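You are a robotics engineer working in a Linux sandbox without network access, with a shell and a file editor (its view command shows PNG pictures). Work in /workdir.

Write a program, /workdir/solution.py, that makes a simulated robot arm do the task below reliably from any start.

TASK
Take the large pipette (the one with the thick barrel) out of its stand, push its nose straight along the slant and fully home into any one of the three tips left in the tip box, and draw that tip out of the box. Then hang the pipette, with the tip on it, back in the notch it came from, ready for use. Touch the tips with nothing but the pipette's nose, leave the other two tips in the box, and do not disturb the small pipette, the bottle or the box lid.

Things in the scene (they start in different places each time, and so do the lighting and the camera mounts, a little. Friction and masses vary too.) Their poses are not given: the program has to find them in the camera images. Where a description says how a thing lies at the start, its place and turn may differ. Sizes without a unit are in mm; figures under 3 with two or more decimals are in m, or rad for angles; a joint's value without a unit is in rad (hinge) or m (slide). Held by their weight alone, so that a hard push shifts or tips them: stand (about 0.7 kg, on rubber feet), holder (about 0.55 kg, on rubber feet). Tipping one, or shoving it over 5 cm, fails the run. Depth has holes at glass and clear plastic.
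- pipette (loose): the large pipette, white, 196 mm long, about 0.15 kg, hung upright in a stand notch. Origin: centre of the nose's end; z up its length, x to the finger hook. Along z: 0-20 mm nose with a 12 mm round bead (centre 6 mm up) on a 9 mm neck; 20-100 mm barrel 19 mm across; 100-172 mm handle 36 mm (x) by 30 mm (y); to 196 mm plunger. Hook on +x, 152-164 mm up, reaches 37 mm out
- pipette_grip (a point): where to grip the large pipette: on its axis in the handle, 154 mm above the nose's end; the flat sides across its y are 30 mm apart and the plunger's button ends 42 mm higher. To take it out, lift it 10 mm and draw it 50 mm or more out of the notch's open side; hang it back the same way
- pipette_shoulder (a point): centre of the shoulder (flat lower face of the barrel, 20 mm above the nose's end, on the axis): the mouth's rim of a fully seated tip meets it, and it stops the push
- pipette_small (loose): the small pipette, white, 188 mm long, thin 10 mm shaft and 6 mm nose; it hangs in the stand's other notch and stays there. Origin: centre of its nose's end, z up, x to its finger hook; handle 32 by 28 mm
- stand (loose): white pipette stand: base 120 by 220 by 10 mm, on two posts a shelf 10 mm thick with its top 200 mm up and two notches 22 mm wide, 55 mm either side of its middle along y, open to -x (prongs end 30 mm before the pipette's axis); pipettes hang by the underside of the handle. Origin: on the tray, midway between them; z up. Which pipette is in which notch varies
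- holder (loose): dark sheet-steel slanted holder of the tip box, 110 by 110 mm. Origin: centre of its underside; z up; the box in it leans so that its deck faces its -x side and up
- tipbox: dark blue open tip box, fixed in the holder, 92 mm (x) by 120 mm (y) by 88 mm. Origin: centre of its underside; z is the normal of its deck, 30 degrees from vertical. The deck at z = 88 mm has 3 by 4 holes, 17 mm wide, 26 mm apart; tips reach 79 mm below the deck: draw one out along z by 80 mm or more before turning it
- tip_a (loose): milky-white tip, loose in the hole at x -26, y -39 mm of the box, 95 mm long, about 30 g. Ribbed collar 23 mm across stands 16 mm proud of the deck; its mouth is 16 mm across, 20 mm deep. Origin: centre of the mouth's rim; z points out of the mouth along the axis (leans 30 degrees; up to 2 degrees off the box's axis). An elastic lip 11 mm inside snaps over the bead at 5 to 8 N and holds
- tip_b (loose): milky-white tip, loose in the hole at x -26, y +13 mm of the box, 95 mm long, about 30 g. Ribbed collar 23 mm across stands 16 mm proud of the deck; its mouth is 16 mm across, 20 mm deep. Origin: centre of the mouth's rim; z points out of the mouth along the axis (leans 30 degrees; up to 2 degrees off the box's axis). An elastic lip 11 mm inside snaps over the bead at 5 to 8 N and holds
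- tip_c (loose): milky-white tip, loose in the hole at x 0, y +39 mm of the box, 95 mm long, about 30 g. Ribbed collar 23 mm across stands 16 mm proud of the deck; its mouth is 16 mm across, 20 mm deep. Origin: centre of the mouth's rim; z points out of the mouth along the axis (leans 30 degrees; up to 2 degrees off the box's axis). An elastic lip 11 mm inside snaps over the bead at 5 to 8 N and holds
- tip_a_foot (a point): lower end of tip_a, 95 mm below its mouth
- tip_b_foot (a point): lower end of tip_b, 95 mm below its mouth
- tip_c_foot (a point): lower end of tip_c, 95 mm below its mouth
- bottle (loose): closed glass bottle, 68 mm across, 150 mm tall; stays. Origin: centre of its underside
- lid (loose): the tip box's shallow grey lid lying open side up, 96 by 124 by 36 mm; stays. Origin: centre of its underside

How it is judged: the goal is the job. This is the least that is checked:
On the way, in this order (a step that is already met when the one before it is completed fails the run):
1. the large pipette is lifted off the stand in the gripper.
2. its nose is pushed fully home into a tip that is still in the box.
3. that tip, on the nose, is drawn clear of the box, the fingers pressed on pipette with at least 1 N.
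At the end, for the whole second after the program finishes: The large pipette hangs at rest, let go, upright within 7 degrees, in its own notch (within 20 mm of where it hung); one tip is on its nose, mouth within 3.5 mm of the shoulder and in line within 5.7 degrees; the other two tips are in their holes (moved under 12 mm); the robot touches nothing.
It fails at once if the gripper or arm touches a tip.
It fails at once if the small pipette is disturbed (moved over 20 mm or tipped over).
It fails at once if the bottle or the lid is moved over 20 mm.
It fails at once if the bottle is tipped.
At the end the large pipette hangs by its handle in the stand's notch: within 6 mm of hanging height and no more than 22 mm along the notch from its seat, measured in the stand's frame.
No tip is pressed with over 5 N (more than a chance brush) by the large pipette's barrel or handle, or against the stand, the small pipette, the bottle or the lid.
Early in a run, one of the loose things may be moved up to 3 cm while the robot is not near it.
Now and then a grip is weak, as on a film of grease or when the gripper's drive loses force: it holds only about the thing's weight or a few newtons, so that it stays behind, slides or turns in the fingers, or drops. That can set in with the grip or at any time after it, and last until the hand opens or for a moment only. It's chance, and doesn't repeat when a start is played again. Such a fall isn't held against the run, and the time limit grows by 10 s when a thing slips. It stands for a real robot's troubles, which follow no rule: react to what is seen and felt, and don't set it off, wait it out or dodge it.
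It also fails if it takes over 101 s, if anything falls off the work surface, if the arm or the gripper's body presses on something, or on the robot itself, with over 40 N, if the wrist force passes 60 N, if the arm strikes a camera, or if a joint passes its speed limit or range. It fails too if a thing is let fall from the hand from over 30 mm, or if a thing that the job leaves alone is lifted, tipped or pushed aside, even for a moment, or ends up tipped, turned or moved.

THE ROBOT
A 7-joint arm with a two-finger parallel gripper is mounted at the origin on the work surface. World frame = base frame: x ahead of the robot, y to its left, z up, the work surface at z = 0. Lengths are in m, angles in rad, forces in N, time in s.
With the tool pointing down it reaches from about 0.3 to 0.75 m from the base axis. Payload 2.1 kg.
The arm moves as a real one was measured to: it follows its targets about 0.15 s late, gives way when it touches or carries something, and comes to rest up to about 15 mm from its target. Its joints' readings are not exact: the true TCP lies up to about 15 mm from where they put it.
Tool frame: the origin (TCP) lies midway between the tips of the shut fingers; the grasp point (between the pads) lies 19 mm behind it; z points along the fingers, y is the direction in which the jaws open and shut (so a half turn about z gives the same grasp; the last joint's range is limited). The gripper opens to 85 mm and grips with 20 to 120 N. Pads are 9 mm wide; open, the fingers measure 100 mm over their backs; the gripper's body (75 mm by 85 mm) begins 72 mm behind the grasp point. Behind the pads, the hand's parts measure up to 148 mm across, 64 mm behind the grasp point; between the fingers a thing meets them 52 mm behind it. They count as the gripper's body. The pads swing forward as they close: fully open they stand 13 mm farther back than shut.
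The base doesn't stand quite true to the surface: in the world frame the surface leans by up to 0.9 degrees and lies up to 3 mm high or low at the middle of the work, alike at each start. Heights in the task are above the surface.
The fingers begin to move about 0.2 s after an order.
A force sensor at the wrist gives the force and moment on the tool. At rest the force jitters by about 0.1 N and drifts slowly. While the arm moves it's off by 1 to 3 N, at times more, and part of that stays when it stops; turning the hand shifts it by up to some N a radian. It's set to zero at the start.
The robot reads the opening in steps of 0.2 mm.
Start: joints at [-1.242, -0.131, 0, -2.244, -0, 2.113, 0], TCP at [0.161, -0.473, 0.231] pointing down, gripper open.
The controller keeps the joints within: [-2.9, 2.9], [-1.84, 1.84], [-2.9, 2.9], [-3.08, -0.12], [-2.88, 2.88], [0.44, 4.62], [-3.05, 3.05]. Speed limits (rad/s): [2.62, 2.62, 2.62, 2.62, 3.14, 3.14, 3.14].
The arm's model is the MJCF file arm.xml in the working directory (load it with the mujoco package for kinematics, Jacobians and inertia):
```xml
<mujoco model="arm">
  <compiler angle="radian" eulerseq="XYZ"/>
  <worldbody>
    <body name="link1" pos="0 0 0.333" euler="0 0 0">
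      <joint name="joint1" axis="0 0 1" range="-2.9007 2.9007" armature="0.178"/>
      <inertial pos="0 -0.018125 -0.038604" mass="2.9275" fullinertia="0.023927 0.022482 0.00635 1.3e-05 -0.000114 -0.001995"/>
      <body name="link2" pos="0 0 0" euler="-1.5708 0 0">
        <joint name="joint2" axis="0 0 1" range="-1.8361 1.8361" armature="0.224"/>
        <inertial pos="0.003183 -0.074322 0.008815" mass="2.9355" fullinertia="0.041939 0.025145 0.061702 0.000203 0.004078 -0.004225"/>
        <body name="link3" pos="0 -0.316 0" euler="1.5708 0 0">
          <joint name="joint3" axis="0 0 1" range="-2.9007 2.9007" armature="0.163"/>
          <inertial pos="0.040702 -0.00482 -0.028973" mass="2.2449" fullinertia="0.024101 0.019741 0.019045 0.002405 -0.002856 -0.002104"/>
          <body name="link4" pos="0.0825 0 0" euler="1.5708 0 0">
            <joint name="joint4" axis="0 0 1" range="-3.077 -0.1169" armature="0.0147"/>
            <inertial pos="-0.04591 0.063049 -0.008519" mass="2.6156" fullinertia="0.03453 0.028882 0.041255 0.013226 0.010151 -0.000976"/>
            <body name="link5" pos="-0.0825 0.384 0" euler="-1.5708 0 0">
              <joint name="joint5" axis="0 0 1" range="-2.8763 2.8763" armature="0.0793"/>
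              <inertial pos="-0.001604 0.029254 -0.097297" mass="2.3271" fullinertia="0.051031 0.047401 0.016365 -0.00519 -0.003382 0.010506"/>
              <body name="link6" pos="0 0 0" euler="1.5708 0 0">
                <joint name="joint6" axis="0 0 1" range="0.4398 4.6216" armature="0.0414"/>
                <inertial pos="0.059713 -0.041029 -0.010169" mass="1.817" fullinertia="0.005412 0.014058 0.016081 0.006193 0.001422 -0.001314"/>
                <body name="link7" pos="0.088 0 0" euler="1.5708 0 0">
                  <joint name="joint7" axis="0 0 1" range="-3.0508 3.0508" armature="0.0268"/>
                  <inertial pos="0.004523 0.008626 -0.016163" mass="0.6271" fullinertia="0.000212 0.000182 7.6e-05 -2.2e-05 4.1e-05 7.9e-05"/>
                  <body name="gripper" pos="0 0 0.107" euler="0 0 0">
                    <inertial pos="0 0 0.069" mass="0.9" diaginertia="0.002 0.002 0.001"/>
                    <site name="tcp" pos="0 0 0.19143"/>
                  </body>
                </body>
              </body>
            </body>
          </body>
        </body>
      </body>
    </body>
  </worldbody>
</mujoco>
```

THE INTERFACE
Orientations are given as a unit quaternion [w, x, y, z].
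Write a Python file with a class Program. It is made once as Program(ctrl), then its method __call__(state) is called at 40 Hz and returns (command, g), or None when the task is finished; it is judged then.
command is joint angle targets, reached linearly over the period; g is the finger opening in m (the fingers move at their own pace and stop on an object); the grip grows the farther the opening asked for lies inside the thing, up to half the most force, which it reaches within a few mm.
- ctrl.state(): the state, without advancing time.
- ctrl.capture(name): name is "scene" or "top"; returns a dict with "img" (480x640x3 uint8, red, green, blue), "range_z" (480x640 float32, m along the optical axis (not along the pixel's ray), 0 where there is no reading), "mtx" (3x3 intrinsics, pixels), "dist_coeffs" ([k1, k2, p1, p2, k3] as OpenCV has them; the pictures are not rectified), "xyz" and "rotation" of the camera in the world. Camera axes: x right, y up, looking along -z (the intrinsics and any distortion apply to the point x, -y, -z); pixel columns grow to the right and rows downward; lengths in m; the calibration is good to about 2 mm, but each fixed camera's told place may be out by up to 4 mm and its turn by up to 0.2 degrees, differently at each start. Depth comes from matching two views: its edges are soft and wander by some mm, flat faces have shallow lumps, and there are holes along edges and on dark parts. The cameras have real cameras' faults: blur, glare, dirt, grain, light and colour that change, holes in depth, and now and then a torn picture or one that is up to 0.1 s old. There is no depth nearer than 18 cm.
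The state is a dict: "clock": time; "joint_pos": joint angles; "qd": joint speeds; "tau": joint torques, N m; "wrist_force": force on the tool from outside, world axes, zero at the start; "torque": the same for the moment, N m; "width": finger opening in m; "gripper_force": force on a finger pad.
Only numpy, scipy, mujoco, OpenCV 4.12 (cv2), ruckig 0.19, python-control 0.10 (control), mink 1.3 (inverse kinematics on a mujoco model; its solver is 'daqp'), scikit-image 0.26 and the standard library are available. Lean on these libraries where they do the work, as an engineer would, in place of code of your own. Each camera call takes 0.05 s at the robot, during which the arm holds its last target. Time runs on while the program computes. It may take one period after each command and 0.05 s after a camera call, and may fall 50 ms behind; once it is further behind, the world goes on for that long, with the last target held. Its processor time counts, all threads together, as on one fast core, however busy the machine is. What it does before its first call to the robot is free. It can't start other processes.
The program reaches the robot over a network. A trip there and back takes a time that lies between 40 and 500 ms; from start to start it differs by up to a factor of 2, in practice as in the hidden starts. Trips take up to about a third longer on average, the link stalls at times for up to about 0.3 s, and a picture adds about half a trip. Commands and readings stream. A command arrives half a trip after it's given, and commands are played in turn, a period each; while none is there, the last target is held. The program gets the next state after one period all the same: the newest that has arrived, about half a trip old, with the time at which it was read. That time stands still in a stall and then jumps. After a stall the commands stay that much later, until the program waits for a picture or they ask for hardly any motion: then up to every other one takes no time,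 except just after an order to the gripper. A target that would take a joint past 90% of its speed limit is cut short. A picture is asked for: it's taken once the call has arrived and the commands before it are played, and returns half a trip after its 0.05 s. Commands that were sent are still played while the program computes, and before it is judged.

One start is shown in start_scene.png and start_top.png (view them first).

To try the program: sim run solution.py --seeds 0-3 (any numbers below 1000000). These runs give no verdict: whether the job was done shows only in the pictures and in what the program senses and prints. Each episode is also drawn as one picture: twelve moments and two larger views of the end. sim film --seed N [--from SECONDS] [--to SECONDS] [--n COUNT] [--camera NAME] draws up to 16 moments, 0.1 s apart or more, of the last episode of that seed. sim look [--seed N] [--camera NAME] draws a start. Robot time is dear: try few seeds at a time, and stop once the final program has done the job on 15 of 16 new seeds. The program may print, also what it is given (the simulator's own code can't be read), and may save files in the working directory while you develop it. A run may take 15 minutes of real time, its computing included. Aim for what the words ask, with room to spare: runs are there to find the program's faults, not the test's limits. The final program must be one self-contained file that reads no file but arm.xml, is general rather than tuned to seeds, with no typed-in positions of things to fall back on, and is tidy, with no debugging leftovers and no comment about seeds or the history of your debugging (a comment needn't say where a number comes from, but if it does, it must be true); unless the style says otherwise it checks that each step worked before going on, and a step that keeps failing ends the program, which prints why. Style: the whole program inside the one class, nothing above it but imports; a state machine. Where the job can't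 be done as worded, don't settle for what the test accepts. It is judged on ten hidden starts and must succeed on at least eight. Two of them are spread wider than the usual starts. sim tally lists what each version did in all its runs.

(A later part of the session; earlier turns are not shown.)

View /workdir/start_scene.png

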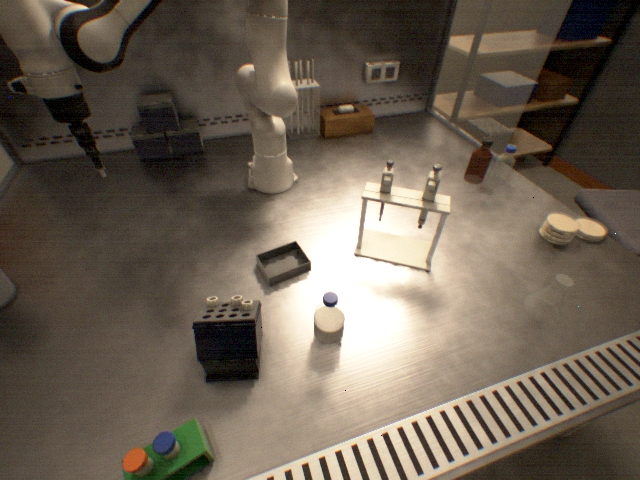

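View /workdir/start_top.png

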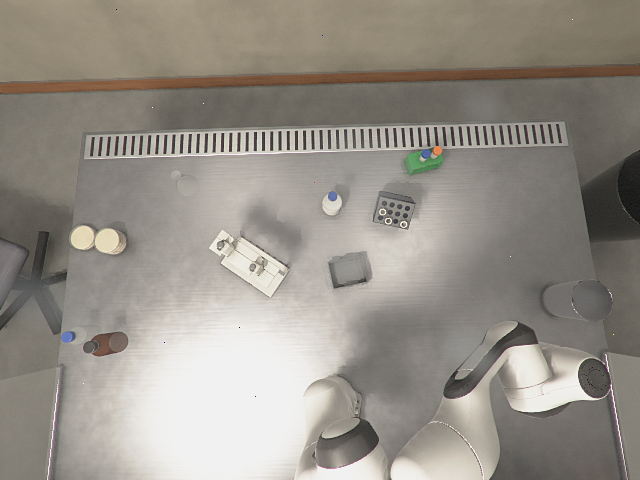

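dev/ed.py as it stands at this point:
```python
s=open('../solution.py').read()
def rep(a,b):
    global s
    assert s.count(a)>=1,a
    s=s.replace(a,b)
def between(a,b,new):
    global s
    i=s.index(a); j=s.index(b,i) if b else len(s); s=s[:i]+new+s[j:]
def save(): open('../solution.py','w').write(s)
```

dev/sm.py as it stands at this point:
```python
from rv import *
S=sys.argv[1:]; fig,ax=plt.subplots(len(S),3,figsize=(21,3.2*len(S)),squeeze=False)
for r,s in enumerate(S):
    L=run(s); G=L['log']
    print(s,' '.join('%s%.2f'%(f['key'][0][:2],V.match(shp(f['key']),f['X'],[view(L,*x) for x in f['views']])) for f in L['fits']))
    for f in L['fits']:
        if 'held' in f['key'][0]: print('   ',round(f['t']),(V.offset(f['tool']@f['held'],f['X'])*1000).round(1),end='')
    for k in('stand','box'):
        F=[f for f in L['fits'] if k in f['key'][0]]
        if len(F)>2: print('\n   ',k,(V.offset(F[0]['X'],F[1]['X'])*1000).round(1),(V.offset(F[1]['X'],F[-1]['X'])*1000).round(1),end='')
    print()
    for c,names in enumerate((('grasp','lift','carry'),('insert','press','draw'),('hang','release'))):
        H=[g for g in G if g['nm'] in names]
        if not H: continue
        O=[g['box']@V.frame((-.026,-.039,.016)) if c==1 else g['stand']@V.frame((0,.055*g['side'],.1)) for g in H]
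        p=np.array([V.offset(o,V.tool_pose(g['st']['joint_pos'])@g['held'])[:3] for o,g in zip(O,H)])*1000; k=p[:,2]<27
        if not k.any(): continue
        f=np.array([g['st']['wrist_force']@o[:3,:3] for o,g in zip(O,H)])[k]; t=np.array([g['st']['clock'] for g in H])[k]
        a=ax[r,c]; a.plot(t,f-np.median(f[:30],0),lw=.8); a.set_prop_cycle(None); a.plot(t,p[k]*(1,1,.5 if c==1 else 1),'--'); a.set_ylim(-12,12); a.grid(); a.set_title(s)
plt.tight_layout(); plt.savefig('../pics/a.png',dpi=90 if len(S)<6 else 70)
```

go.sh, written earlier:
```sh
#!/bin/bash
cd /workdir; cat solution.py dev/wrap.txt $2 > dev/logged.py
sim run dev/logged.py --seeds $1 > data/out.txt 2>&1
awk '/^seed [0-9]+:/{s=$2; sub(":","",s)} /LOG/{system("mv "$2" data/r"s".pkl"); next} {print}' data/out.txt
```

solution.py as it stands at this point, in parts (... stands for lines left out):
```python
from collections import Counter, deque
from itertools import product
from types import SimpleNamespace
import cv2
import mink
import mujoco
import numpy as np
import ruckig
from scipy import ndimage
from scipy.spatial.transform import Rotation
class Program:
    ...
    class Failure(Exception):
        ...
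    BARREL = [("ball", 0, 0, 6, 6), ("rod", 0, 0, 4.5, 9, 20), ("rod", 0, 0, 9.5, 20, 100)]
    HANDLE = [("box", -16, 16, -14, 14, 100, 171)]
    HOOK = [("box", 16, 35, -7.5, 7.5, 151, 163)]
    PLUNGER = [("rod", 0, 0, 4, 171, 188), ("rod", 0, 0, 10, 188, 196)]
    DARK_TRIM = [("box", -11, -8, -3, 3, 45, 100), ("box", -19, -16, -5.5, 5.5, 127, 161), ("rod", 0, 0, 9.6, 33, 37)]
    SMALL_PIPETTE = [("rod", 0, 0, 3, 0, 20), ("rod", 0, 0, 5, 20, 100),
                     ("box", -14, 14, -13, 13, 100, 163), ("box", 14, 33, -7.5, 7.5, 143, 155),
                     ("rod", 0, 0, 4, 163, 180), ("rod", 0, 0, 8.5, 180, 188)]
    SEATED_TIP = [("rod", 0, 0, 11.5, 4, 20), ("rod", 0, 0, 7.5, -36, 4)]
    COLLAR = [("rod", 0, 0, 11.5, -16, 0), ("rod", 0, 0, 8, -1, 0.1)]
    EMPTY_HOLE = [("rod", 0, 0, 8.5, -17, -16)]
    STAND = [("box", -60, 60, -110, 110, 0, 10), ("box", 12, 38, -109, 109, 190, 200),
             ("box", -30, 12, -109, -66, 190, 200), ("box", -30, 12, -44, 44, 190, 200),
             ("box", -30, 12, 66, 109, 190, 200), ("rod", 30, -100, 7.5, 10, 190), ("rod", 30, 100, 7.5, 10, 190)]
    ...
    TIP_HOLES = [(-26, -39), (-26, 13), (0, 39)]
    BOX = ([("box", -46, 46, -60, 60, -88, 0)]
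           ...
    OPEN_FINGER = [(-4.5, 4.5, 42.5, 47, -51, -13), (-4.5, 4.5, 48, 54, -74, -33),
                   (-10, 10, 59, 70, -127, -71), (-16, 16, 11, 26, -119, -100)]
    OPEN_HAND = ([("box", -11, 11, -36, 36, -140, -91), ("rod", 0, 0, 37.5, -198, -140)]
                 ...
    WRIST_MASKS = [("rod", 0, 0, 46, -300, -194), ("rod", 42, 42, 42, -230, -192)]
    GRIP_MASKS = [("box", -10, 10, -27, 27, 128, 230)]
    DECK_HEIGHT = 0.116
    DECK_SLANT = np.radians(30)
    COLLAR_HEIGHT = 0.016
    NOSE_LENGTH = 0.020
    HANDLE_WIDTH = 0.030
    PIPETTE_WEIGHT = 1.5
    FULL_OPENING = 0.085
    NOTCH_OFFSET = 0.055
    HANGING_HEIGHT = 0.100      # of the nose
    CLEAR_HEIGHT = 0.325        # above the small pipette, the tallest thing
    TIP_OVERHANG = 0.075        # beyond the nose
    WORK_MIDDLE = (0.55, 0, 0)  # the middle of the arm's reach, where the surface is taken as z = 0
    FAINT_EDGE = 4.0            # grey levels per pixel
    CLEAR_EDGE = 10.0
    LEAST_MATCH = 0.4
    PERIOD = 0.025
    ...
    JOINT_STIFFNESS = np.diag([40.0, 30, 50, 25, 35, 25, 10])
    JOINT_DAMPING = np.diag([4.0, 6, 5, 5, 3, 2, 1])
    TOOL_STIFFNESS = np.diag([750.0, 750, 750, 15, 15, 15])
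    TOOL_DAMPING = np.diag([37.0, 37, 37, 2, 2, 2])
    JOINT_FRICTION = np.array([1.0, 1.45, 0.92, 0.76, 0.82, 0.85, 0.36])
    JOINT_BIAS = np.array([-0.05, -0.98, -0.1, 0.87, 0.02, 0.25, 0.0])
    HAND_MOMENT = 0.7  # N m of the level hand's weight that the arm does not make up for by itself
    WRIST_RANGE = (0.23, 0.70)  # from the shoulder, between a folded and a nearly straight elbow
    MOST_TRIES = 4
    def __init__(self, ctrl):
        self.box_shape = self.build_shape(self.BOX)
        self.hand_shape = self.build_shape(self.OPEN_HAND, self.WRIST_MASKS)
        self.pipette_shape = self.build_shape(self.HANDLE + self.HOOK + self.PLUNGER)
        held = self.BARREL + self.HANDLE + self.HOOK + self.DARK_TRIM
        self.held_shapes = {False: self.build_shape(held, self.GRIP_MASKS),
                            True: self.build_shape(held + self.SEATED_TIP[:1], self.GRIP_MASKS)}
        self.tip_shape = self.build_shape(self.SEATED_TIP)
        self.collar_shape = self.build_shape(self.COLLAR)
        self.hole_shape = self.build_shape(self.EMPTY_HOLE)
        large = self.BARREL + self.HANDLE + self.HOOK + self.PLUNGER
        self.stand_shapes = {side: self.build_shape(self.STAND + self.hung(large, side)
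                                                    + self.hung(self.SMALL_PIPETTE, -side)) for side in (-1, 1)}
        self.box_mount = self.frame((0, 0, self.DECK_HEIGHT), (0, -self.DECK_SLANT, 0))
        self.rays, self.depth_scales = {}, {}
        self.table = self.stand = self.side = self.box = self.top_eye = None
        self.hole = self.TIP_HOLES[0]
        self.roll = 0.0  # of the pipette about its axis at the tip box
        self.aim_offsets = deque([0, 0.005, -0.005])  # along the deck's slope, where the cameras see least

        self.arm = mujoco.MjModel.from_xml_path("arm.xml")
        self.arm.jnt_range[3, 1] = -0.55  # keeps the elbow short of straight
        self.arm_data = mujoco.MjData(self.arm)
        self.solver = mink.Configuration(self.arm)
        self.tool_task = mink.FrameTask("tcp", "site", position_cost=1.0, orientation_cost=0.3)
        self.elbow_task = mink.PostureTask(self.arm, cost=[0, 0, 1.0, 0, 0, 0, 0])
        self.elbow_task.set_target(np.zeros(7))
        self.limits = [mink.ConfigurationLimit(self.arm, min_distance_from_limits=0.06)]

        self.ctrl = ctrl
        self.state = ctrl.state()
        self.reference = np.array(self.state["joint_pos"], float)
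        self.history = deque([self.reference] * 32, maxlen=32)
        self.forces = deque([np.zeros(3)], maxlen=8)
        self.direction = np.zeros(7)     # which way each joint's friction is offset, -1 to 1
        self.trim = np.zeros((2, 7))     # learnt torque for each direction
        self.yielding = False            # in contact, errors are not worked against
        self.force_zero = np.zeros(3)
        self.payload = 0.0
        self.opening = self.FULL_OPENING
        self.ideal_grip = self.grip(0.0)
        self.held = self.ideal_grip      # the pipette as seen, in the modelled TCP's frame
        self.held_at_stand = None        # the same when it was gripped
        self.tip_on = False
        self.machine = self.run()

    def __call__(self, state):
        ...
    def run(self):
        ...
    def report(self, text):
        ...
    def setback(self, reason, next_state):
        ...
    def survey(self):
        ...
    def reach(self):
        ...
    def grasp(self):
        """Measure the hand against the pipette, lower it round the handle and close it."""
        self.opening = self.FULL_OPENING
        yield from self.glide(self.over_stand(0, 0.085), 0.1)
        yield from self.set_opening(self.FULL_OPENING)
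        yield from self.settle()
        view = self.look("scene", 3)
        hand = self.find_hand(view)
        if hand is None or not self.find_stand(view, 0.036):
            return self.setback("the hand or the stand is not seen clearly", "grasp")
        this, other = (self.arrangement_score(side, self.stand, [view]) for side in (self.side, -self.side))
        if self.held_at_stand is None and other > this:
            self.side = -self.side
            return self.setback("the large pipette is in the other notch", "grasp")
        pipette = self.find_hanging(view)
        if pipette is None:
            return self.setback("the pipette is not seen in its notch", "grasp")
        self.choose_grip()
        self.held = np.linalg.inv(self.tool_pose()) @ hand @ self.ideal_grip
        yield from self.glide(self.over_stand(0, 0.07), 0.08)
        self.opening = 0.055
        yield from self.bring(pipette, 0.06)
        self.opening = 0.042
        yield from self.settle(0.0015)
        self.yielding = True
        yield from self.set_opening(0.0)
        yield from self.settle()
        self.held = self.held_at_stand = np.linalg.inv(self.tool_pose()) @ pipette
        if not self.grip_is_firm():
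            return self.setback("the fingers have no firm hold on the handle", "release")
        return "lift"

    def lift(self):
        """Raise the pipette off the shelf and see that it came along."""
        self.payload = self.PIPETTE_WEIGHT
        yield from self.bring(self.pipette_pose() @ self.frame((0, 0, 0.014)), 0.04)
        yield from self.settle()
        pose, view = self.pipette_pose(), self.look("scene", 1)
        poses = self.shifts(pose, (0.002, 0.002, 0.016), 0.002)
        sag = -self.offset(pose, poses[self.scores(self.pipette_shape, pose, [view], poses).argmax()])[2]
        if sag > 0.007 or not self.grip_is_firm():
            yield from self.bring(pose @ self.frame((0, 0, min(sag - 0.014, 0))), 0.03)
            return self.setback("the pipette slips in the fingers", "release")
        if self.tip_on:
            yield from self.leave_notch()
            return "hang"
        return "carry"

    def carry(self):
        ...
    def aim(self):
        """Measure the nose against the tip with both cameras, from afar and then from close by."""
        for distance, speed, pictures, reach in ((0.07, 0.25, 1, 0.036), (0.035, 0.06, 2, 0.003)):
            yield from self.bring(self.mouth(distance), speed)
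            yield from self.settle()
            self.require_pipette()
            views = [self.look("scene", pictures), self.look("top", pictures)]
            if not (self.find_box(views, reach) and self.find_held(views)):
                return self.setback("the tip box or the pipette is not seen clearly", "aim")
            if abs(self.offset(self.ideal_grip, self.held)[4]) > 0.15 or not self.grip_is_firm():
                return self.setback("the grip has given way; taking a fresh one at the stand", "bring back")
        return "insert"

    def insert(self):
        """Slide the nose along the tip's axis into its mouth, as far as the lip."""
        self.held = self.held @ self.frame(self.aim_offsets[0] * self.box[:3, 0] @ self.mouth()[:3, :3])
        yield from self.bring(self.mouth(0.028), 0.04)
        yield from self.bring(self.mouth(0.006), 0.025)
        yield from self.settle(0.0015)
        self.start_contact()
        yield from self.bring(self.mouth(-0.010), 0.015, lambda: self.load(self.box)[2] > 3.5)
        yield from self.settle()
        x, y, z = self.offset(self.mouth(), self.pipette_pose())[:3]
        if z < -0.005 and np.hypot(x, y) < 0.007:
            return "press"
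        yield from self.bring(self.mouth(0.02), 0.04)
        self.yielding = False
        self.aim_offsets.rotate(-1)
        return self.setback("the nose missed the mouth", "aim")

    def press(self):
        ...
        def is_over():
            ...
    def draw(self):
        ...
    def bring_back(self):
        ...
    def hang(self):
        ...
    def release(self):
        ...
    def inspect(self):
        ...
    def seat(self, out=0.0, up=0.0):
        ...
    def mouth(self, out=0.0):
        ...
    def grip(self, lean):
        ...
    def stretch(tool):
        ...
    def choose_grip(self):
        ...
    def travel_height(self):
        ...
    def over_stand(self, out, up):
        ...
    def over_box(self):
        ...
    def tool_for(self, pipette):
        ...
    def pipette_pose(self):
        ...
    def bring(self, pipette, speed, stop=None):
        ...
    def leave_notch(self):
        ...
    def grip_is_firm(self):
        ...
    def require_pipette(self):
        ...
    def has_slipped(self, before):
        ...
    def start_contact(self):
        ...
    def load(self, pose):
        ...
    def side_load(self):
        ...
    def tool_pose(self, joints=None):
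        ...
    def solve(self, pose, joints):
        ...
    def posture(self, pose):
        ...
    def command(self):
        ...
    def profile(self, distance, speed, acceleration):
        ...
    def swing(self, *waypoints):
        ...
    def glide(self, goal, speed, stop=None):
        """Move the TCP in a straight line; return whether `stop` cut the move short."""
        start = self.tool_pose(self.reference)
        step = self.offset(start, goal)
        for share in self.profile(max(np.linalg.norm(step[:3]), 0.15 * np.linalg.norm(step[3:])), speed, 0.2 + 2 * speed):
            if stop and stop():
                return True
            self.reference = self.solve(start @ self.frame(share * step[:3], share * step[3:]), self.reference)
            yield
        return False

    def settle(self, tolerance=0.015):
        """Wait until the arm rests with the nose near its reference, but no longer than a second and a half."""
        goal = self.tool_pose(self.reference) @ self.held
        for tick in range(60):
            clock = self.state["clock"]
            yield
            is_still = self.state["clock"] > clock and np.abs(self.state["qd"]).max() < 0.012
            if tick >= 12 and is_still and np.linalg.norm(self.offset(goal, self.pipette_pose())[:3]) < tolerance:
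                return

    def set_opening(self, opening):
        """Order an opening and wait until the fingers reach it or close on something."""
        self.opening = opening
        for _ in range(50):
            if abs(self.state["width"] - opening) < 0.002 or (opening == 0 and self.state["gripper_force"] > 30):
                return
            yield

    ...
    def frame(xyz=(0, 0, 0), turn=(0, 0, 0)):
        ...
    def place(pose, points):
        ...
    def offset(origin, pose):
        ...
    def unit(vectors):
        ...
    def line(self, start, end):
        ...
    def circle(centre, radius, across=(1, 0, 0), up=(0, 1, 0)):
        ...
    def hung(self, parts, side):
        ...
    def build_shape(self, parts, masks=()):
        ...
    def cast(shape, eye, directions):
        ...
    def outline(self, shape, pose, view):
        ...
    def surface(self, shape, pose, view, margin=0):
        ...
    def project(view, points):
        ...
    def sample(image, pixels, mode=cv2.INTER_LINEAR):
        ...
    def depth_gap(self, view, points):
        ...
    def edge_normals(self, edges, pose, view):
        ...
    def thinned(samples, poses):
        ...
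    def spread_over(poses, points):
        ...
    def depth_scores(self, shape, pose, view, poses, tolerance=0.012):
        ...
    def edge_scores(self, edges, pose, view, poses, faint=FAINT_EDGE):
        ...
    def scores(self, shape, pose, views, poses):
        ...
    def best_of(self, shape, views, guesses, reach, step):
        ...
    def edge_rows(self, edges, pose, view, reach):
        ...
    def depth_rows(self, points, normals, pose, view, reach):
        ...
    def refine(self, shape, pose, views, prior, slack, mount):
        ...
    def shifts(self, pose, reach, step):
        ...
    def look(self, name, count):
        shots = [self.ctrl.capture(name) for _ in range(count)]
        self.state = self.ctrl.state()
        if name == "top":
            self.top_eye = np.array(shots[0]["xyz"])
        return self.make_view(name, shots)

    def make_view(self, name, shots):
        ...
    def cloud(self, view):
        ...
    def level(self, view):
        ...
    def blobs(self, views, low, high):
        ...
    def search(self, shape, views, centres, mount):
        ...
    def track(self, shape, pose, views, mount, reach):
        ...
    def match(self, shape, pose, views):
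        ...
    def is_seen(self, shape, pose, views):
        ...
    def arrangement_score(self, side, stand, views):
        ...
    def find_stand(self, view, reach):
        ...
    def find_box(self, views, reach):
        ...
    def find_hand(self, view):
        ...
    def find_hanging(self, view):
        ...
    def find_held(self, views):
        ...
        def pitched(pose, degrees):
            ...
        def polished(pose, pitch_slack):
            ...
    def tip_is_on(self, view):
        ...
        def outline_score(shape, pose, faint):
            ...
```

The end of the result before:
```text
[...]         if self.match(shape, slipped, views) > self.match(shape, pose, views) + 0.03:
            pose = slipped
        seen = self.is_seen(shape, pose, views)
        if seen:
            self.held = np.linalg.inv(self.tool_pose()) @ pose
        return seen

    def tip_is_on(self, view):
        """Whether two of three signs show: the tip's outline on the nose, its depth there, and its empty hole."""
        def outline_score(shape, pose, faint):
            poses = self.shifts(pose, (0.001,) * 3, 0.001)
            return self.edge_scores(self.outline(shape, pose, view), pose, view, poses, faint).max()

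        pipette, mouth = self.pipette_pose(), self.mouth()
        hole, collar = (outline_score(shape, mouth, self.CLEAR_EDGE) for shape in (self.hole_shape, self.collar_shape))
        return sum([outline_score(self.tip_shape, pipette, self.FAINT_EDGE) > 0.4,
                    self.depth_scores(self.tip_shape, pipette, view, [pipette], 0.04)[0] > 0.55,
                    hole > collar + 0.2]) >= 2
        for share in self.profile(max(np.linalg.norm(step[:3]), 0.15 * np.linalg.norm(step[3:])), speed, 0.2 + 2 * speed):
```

```bash
cd /workdir/dev; python - <<'E'
from ed import *
between("    def settle(","    def set_opening",'''    def settle(self, closely=False):
        """Wait until the arm rests near its reference, or has rested for longer than the link ever stalls."""
        goal, rested = self.tool_pose(self.reference) @ self.held, 0
        tolerance, patience = (0.0015, 50) if closely else (0.003, 16)
        for tick in range(70):
            yield
            rested = rested + 1 if np.abs(self.state["qd"]).max() < 0.012 else 0
            is_near = np.linalg.norm(self.offset(goal, self.pipette_pose())[:3]) < tolerance
            if tick >= 12 and rested > (0 if is_near else patience):
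                return

''')
rep("settle(0.0015)","settle(closely=True)")
rep('pose, view = self.pipette_pose(), self.look("scene", 1)','view = self.look("scene", 1)\n        pose = self.pipette_pose()')
rep('''        shots = [self.ctrl.capture(name) for _ in range(count)]
        self.state = self.ctrl.state()
        if name == "top":
            self.top_eye = np.array(shots[0]["xyz"])
''','''        """Take pictures with one camera and read the robot's state that goes with them."""
        shots = [self.ctrl.capture(name) for _ in range(count)]
        self.state = self.ctrl.state()
''')
rep("        for share in self.profile(max(np.linalg.norm(step[:3]), 0.15 * np.linalg.norm(step[3:])), speed,","        length = max(np.linalg.norm(step[:3]), 0.15 * np.linalg.norm(step[3:]))\n        for share in self.profile(length, speed,")
rep("sag > 0.007","sag > 0.005")
rep("which way each joint's friction is offset","which way each joint's friction is offset")
rep('''            if not (self.find_box(views, reach) and self.find_held(views)):
''','''            if not (self.find_box(views, reach) and self.find_held(views)):
''')
save()
E
cat > weak.txt <<'E'

Logged = Program
class Program(Logged):
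    mode=None; used=False
    def grip_is_firm(s):
        if s.mode=='behind' and s.cur()=='lift' and not s.used: s.used=True; return True
        if s.mode=='box' and s.cur()=='draw' and not s.used: s.used=True; return False
        return super().grip_is_firm()
    def press(s):
        if s.mode=='box' and not s.used: return 'draw'
        return (yield from super().press())
    def __call__(s,st):
        r=super().__call__(st)
        if r is None or not s.L['looks']: return r
        s.mode={1.0618:'behind',1.0384:'box'}[round(s.L['looks'][0]['shots'][0]['xyz'][0],4)]
        nm=s.L['log'][-1]['nm']; n=sum(t=='grasp' for _,t in s.L['notes'])
        if s.mode=='behind' and n==1 and nm in('lift','release'): return r[0],max(r[1],.0315)
        return r
E
./go.sh 8,9 dev/weak.txt; python sm.py 8 9
```

View /workdir/pics/a.png

```text
seed 8: ran (61.82 s, 4.1 s of it while the program computed)
  peaks (forces smoothed over 0.04 s; joint_speed as a share of its limit): {'wrist_N': 4.77, 'joint_speed': 0.65}
  printed:
      0.0 s  survey
      1.1 s  reach
      5.9 s  grasp
     11.6 s  lift
     13.3 s    the pipette slips in the fingers
     13.3 s  release
     15.7 s  grasp
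     21.2 s  lift
     22.5 s  carry
     27.1 s  aim
     32.4 s  insert
     37.5 s  press
     40.2 s  draw
     43.5 s  bring back
     47.4 s  hang
     56.8 s  release
     59.4 s  inspect
     60.3 s  done: the pipette hangs in its notch with a tip on
seed 9: stopped at 90.15 s: the program stopped with an error, or used up its computing time (90.15 s, 5.86 s of it while the program computed)
  peaks (forces smoothed over 0.04 s; joint_speed as a share of its limit): {'wrist_N': 5.62, 'joint_speed': 0.64}
  printed:
    Traceback (most recent call last):
      File "/workdir/dev/logged.py", line 1034, in __call__
        r=super().__call__(st)
      File "/workdir/dev/logged.py", line 1013, in __call__
    OSError: [Errno 27] File too large
      0.0 s  survey
      1.5 s  reach
      5.7 s  grasp
     11.8 s  lift
     13.3 s  carry
     17.8 s  aim
     23.7 s  insert
     27.9 s  press
     27.9 s  draw
     31.4 s    the pipette slipped under the push; taking a fresh grip at the stand
     31.4 s  bring back
     34.9 s  hang
     43.2 s  release
     45.9 s  grasp
     51.8 s  lift
     53.2 s  carry
     57.6 s  aim
     63.8 s  insert
     68.1 s  press
     70.5 s  draw
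     74.1 s  bring back
     77.9 s  hang
     86.2 s  release
     88.9 s  inspect
     90.0 s  done: the pipette hangs in its notch with a tip on
seed 8 drawn, picture: /workdir/pics/film_31_8.png
seed 9 drawn, picture: /workdir/pics/film_31_9.png
2 run
8 st0.70 bo0.82 ha0.71 st0.72 pi0.54 ha0.71 st0.71 pi0.52 bo0.81 he0.74 bo0.82 he0.71 bo0.81 he0.73 he0.67 st0.71 pi0.53
    29 [ 10.   -9.4  -1.8 -12.1  -7.7   2.1]    32 [-2.  -0.7  0.6 -6.   7.6  4.5]    44 [ 0.3 -0.9 -1.2 -1.2  4.2  2.3]    49 [ 2.8  4.6 -0.5  8.8  7.   0.9]
    stand [ 0.1  0.4  0.   0.2 -0.2  2. ] [-0.1 -0.  -0.1  0.3  0.1 -0.7]
    box [-0.1 -0.3 -0.3  1.8  0.1  3.4] [ 0.1  0.2  0.3 -0.7 -0.2 -1.5]
9 st0.72 bo0.82 ha0.65 st0.72 pi0.64 bo0.78 he0.70 bo0.80 he0.65 bo0.81 he0.32 bo0.82 he0.34 bo0.80 he0.33 bo0.81 he0.36
    20 [ 16.9  -6.5   5.3  -7.9 -27.    1.6]    24 [  1.1   0.5   9.4   1.4 -10.3   0.4]    37 [ 10.8  22.8  20.1  -2.1 -16.3  -4.2]    39 [  25.1   19.6   38.1  -15.7 -137.6    2.2]    42 [  25.1  -13.2   36.9   14.9 -169.9   11.2]    44 [  54.6   23.6   42.2  -10.1 -321.1   -5.8]
    box [-0.   0.  -0.1 -0.5  0.1 -1.1] [-0.1 -0.1 -0.   1.7 -0.2  2.6]
sh: -c: line 1: syntax error near unexpected token `('
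sh: -c: line 1: `mv pickle.dump(s.L,open(n,'wb')); data/r9.pkl'
```

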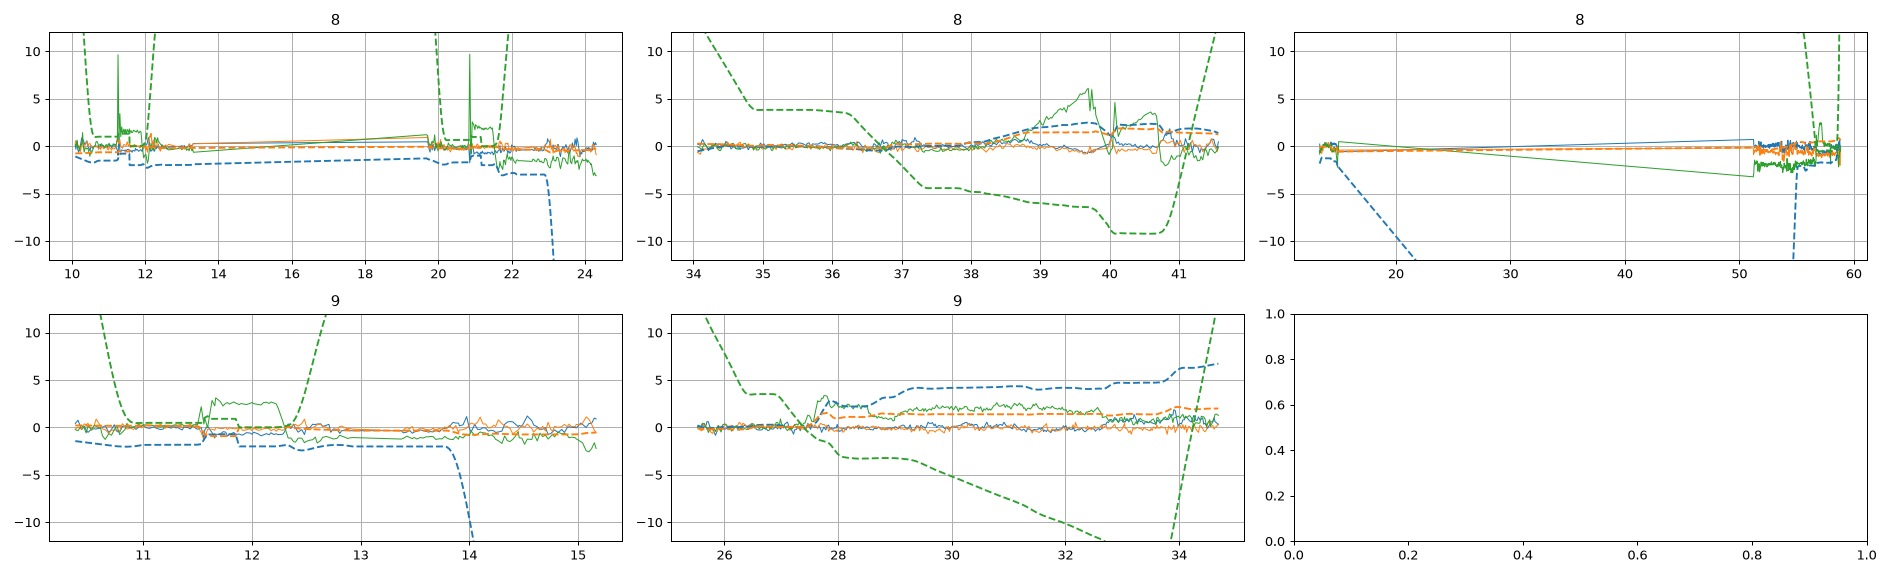

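```bash
cd /workdir; rm -f data/run_*.pkl; cat > dev/fin.sh <<'E'
#!/bin/bash
cd /workdir; sim run solution.py --seeds $1 2>&1 | tee -a data/final.txt | grep -vE " s  (survey|reach|grasp|lift|carry|aim|insert|press|draw|bring back|hang|release|inspect)$|printed"
E
chmod +x dev/fin.sh; dev/fin.sh 100-103; dev/fin.sh 104-107; sim tally
```

```text
seed 100: ran (53.21 s, 3.77 s of it while the program computed)
  peaks (forces smoothed over 0.04 s; joint_speed as a share of its limit): {'wrist_N': 5.97, 'joint_speed': 0.54}
     51.7 s  done: the pipette hangs in its notch with a tip on
seed 101: ran (52.22 s, 3.8 s of it while the program computed)
  peaks (forces smoothed over 0.04 s; joint_speed as a share of its limit): {'wrist_N': 5.85, 'joint_speed': 0.64}
     50.8 s  done: the pipette hangs in its notch with a tip on
seed 102: ran (50.42 s, 3.77 s of it while the program computed)
  peaks (forces smoothed over 0.04 s; joint_speed as a share of its limit): {'wrist_N': 5.68, 'joint_speed': 0.56}
     49.0 s  done: the pipette hangs in its notch with a tip on
seed 103: ran (48.08 s, 3.86 s of it while the program computed)
  peaks (forces smoothed over 0.04 s; joint_speed as a share of its limit): {'wrist_N': 5.36, 'joint_speed': 0.64}
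     46.7 s  done: the pipette hangs in its notch with a tip on
seed 100 drawn, picture: /workdir/pics/film_35_100.png
seed 101 drawn, picture: /workdir/pics/film_35_101.png
seed 102 drawn, picture: /workdir/pics/film_35_102.png
seed 103 drawn, picture: /workdir/pics/film_35_103.png
4 run
seed 104: ran (53.36 s, 3.86 s of it while the program computed)
  peaks (forces smoothed over 0.04 s; joint_speed as a share of its limit): {'wrist_N': 4.48, 'joint_speed': 0.64}
     51.9 s  done: the pipette hangs in its notch with a tip on
seed 105: ran (49.45 s, 3.76 s of it while the program computed)
  peaks (forces smoothed over 0.04 s; joint_speed as a share of its limit): {'wrist_N': 4.13, 'joint_speed': 0.61}
     48.0 s  done: the pipette hangs in its notch with a tip on
seed 106: ran (50.23 s, 3.77 s of it while the program computed)
  peaks (forces smoothed over 0.04 s; joint_speed as a share of its limit): {'wrist_N': 4.66, 'joint_speed': 0.64}
     48.8 s  done: the pipette hangs in its notch with a tip on
seed 107: ran (52.38 s, 3.79 s of it while the program computed)
  peaks (forces smoothed over 0.04 s; joint_speed as a share of its limit): {'wrist_N': 4.43, 'joint_speed': 0.64}
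     50.9 s  done: the pipette hangs in its notch with a tip on
seed 104 drawn, picture: /workdir/pics/film_39_104.png
seed 105 drawn, picture: /workdir/pics/film_39_105.png
seed 106 drawn, picture: /workdir/pics/film_39_106.png
seed 107 drawn, picture: /workdir/pics/film_39_107.png
4 run
version 1, dev/grab.py: 12 runs, on seeds 0-11; peak wrist force 0 N, highest fall 0 mm, largest shift of a thing to be left alone 0 mm
version 2, dev/exp1.py: 1 runs, on seeds 4; peak wrist force 1 N, highest fall 0 mm, largest shift of a thing to be left alone 0 mm
version 3, dev/logged.py: 1 runs, on seeds 4; peak wrist force 11 N, highest fall 4 mm, largest shift of a thing to be left alone 2 mm
version 4, dev/logged.py: 4 runs, on seeds 0-3; peak wrist force 55 N, highest fall 14 mm, largest shift of a thing to be left alone 12 mm
version 5, dev/logged.py: 4 runs, on seeds 1,5-6,8; peak wrist force 5 N, highest fall 2 mm, largest shift of a thing to be left alone 2 mm
version 6, dev/logged.py: 4 runs, on seeds 7,9-11; peak wrist force 6 N, highest fall 2 mm, largest shift of a thing to be left alone 2 mm
version 7, dev/logged.py: 3 runs, on seeds 9-11; peak wrist force 5 N, highest fall 77 mm, largest shift of a thing to be left alone 397 mm
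version 8, dev/logged.py: 2 runs, on seeds 8-9; peak wrist force 6 N, highest fall 2 mm, largest shift of a thing to be left alone 3 mm
version 9, solution.py as it stands: 8 runs, on seeds 100-107; peak wrist force 6 N, highest fall 3 mm, largest shift of a thing to be left alone 6 mm
```

```bash
cd /workdir; cat > dev/ends.py <<'E'
import cv2,glob,sys,numpy as np
ims=[]
for s in sys.argv[1:]:
    f=max(glob.glob(f'/workdir/pics/film_*_{s}.png'),key=lambda n:int(n.split('_')[1])); im=cv2.imread(f)[675:,600:][90:370,160:500]
    im=cv2.resize(im,None,fx=1.5,fy=1.5,interpolation=cv2.INTER_CUBIC); cv2.putText(im,s,(5,20),0,.7,(0,255,255),2); ims.append(im)
cv2.imwrite('/workdir/pics/c.png',np.vstack([np.hstack(ims[i:i+4]) for i in range(0,len(ims),4)]))
E
python dev/ends.py 100 101 102 103 104 105 106 107; grep -E "^seed.*ran| hang$|release|lift|carry" data/final.txt | paste - - - - - | cut -c1-10,60-
```

View /workdir/pics/c.png

```text
seed 100: uted)	     13.1 s  lift	     14.5 s  carry	     39.4 s  hang	     48.0 s  release
seed 101: ted)	     12.3 s  lift	     13.6 s  carry	     39.3 s  hang	     47.4 s  release
seed 102: uted)	     12.3 s  lift	     13.6 s  carry	     37.8 s  hang	     45.6 s  release
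seed 103: uted)	     10.8 s  lift	     12.1 s  carry	     35.0 s  hang	     43.2 s  release
seed 104: uted)	     12.2 s  lift	     13.6 s  carry	     39.6 s  hang	     48.1 s  release
seed 105: uted)	     11.1 s  lift	     12.7 s  carry	     36.2 s  hang	     44.5 s  release
seed 106: uted)	     11.5 s  lift	     12.9 s  carry	     37.3 s  hang	     45.4 s  release
seed 107: uted)	     12.4 s  lift	     13.9 s  carry	     38.7 s  hang	     47.2 s  release
```

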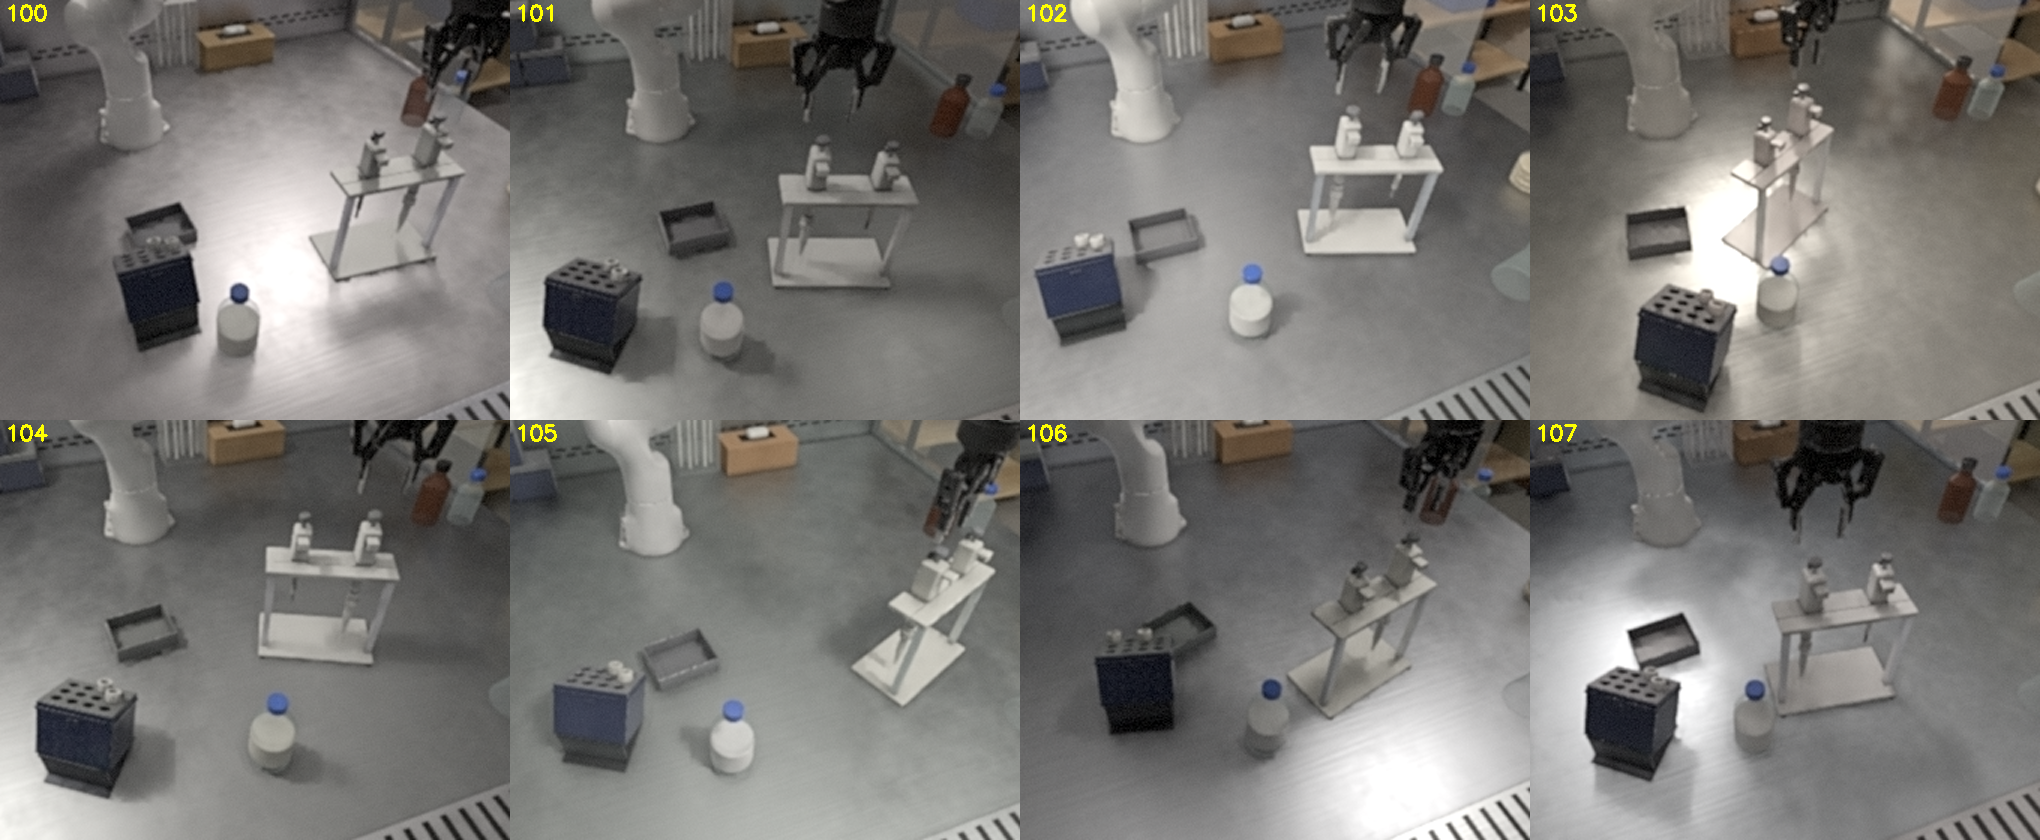

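```bash
cd /workdir; dev/fin.sh 108-111; dev/fin.sh 112-115; sim tally | tail -1; python dev/ends.py 108 109 110 111 112 113 114 115
```

View /workdir/pics/c.png

```text
seed 108: ran (51.89 s, 3.88 s of it while the program computed)
  peaks (forces smoothed over 0.04 s; joint_speed as a share of its limit): {'wrist_N': 5.16, 'joint_speed': 0.64}
     50.4 s  done: the pipette hangs in its notch with a tip on
seed 109: ran (53.64 s, 3.67 s of it while the program computed)
  peaks (forces smoothed over 0.04 s; joint_speed as a share of its limit): {'wrist_N': 5.08, 'joint_speed': 0.55}
     52.2 s  done: the pipette hangs in its notch with a tip on
seed 110: ran (51.45 s, 3.59 s of it while the program computed)
  peaks (forces smoothed over 0.04 s; joint_speed as a share of its limit): {'wrist_N': 4.88, 'joint_speed': 0.64}
     50.0 s  done: the pipette hangs in its notch with a tip on
seed 111: ran (51.53 s, 3.88 s of it while the program computed)
  peaks (forces smoothed over 0.04 s; joint_speed as a share of its limit): {'wrist_N': 4.52, 'joint_speed': 0.64}
     50.1 s  done: the pipette hangs in its notch with a tip on
seed 108 drawn, picture: /workdir/pics/film_43_108.png
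seed 109 drawn, picture: /workdir/pics/film_43_109.png
seed 110 drawn, picture: /workdir/pics/film_43_110.png
seed 111 drawn, picture: /workdir/pics/film_43_111.png
4 run
seed 112: ran (49.81 s, 3.91 s of it while the program computed)
  peaks (forces smoothed over 0.04 s; joint_speed as a share of its limit): {'wrist_N': 4.52, 'joint_speed': 0.64}
     48.4 s  done: the pipette hangs in its notch with a tip on
seed 113: ran (51.09 s, 3.62 s of it while the program computed)
  peaks (forces smoothed over 0.04 s; joint_speed as a share of its limit): {'wrist_N': 5.02, 'joint_speed': 0.51}
     49.6 s  done: the pipette hangs in its notch with a tip on
seed 114: ran (50.31 s, 3.77 s of it while the program computed)
  peaks (forces smoothed over 0.04 s; joint_speed as a share of its limit): {'wrist_N': 5.16, 'joint_speed': 0.54}
     48.9 s  done: the pipette hangs in its notch with a tip on
seed 115: ran (48.28 s, 3.72 s of it while the program computed)
  peaks (forces smoothed over 0.04 s; joint_speed as a share of its limit): {'wrist_N': 4.09, 'joint_speed': 0.61}
     46.9 s  done: the pipette hangs in its notch with a tip on
seed 112 drawn, picture: /workdir/pics/film_47_112.png
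seed 113 drawn, picture: /workdir/pics/film_47_113.png
seed 114 drawn, picture: /workdir/pics/film_47_114.png
seed 115 drawn, picture: /workdir/pics/film_47_115.png
4 run
version 9, solution.py as it stands: 16 runs, on seeds 100-115; peak wrist force 6 N, highest fall 3 mm, largest shift of a thing to be left alone 6 mm
```

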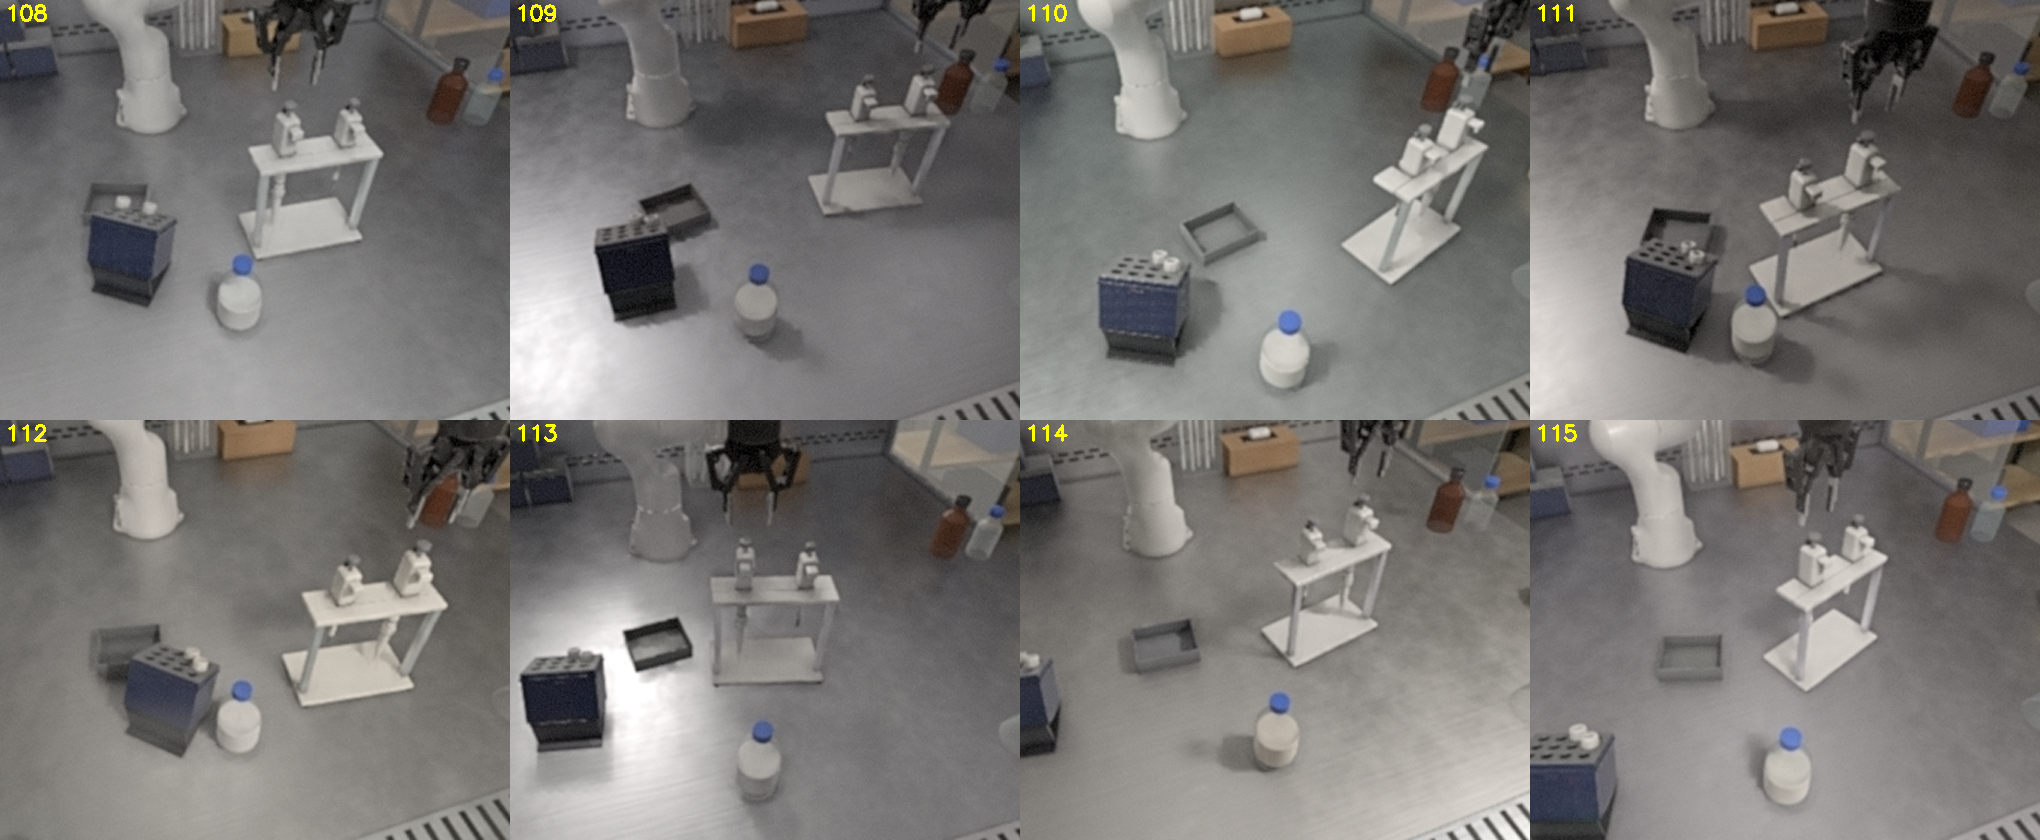

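```bash
cd /workdir; sed -n 268,400p solution.py; grep -niE "seed|debug|pickle|open\(|TODO" solution.py; python - <<'E'
import ast,re
s=open('solution.py').read(); t=ast.parse(s); print({type(n).__name__ for n in t.body})
print('unused:',[n for n in set(re.findall(r'def (\w+)',s))|set(re.findall(r'^    ([A-Z_]+) =',s,re.M)) if len(re.findall(r'\b'+n+r'\b',s))<2])
E
sim tally | tail -1
```

```text
        return "insert"

    def insert(self):
        """Slide the nose along the tip's axis into its mouth, as far as the lip."""
        self.held = self.held @ self.frame(self.aim_offsets[0] * self.box[:3, 0] @ self.mouth()[:3, :3])
        yield from self.bring(self.mouth(0.028), 0.04)
        yield from self.bring(self.mouth(0.006), 0.025)
        yield from self.settle(closely=True)
        self.start_contact()
        yield from self.bring(self.mouth(-0.010), 0.015, lambda: self.load(self.box)[2] > 3.5)
        yield from self.settle()
        x, y, z = self.offset(self.mouth(), self.pipette_pose())[:3]
        if z < -0.005 and np.hypot(x, y) < 0.007:
            return "press"
        yield from self.bring(self.mouth(0.02), 0.04)
        self.yielding = False
        self.aim_offsets.rotate(-1)
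        return self.setback("the nose missed the mouth", "aim")

    def press(self):
        """Push until the lip has snapped over the bead and the shoulder meets the rim."""
        start, depths = self.pipette_pose(), deque(maxlen=4)
        entered = -self.offset(self.mouth(), start)[2]
        lip, is_home = np.inf, False

        def is_over():
            nonlocal lip, is_home
            load = self.load(self.box)[2]
            depths.append(-self.offset(self.mouth(), self.pipette_pose())[2])
            if load > 3.0:
                lip = min(lip, depths[-1])
            has_snapped = depths[-1] > max(lip + 0.004, 0.014)
            is_home = has_snapped and load > 1.8 and depths[-1] - depths[0] < 0.0002
            return is_home or load > 11 or depths[-1] > self.NOSE_LENGTH + 0.007

        yield from self.bring(start @ self.frame((0, 0, -0.002)), 0.01)
        yield from self.bring(start @ self.frame((0, 0, entered - 0.04)), 0.005, is_over)
        return "draw" if is_home else self.setback("the tip was not felt to snap home", "draw")

    def draw(self):
        """Draw the tip out along its axis and see that it is on the nose."""
        x, y = self.offset(self.mouth(), self.pipette_pose())[:2]
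        yield from self.bring(self.mouth(0.08) @ self.frame((x, y, 0)), 0.06)
        self.yielding = False
        yield from self.settle()
        self.require_pipette()
        before, views = self.held, [self.look("scene", 2), self.look("top", 1)]
        if not (self.find_box(views, 0.006) and self.find_held(views)):
            return self.setback("the tip box or the pipette is not seen clearly", "draw")
        self.tip_on = self.tip_is_on(views[0])
        if self.tip_on:
            return "bring back"
        if self.has_slipped(before) or not self.grip_is_firm():
            return self.setback("the pipette slipped under the push; taking a fresh grip at the stand", "bring back")
        return self.setback("the tip stayed in the box", "aim")

    def bring_back(self):
        """Take the pipette back to the open side of its notch."""
        yield from self.glide(self.over_box(), 0.3)
        self.held = self.held_at_stand
        above = self.over_stand(0.075, self.travel_height() - self.HANGING_HEIGHT)
        yield from self.swing(self.posture(above))
        return "hang"

    def hang(self):
        """Check how the pipette sits in the fingers, slide it into the notch and lower it onto the shelf."""
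        for _ in range(3):
            yield from self.glide(self.over_stand(0.075, 0.2), 0.25)
            yield from self.settle()
            self.require_pipette()
            before = self.held
            if not self.find_held([self.look("scene", 2)]):
                return self.setback("the pipette is not seen clearly", "hang")
            if self.has_slipped(before):
                self.report("  the pipette has moved in the fingers")
            x, _, z, _, pitch, _ = self.offset(before, self.held)
            self.held = before @ self.frame((x, 0, z), (0, pitch, 0))  # flat pads allow no other slip
            if abs(pitch) < 0.08:
                break
        yield from self.bring(self.seat(out=0.055, up=0.025), 0.2)
        yield from self.bring(self.seat(out=0.046, up=0.023), 0.03)
        yield from self.settle(closely=True)
        self.start_contact()
        yield from self.bring(self.seat(out=0.003, up=0.012), 0.03, lambda: self.side_load() > 1.8)
        yield from self.settle()
        if self.side_load() > 1.0:  # the tall stand tips easily, so do not lean on it
            yield from self.bring(self.pipette_pose() @ self.frame((-0.002, 0, 0)), 0.02)
            yield from self.settle()
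        if self.offset(self.seat(), self.pipette_pose())[0] < -0.011:
            yield from self.leave_notch()
            return self.setback("the barrel caught on the way into the notch", "hang")
        self.start_contact()
        lowered = self.frame((0, 0, -0.03)) @ self.tool_pose(self.reference)
        if not (yield from self.glide(lowered, 0.012, lambda: self.load(self.stand)[2] > 1.2)):
            yield from self.bring(self.seat(out=0.003, up=0.012), 0.03)
            yield from self.leave_notch()
            return self.setback("the handle was not felt to land on the shelf", "hang")
        return "release"

    def release(self):
        """Let go and rise clear of the plunger."""
        self.payload = 0.0
        yield from self.glide(self.tool_pose(), 0.03)  # takes the strain off, so that the hand does not spring
        yield from self.settle()
        yield from self.set_opening(0.055)
        yield from self.glide(self.frame((0, 0, 0.09)) @ self.tool_pose(self.reference), 0.12)
        self.held, self.yielding = self.ideal_grip, False
        return "inspect" if self.tip_on else "grasp"

    def inspect(self):
        """See that the pipette hangs at its seat."""
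        yield from self.settle()
        view = self.look("scene", 2)
        pipette = self.find_hanging(view) if self.find_stand(view, 0.009) else None
        if pipette is None:
            return self.setback("the pipette is not seen in its notch", "inspect")
        if self.offset(self.seat(), pipette)[0] < -0.012:
            return self.setback("the pipette hangs short of its seat", "grasp")
        return "done"

    # ------------------------------------------------ poses and checks of the job

    def seat(self, out=0.0, up=0.0):
        """The large pipette's pose in its notch, or drawn out of it and raised."""
        return self.stand @ self.frame((-out, self.NOTCH_OFFSET * self.side, self.HANGING_HEIGHT + up))

    def mouth(self, out=0.0):
        """The pipette's pose on the chosen tip's axis, with the end of its nose `out` before the mouth."""
        x, y = np.array(self.hole) / 1000
        return self.box @ self.frame((x, y, self.COLLAR_HEIGHT + out), (0, 0, self.roll))

    def grip(self, lean):
        """The pipette's pose in the tool's frame when the hand leans toward the notch's open side."""
{'ClassDef', 'ImportFrom', 'Import'}
unused: ['__init__', '__call__']
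version 9, solution.py as it stands: 16 runs, on seeds 100-115; peak wrist force 6 N, highest fall 3 mm, largest shift of a thing to be left alone 6 mm
```

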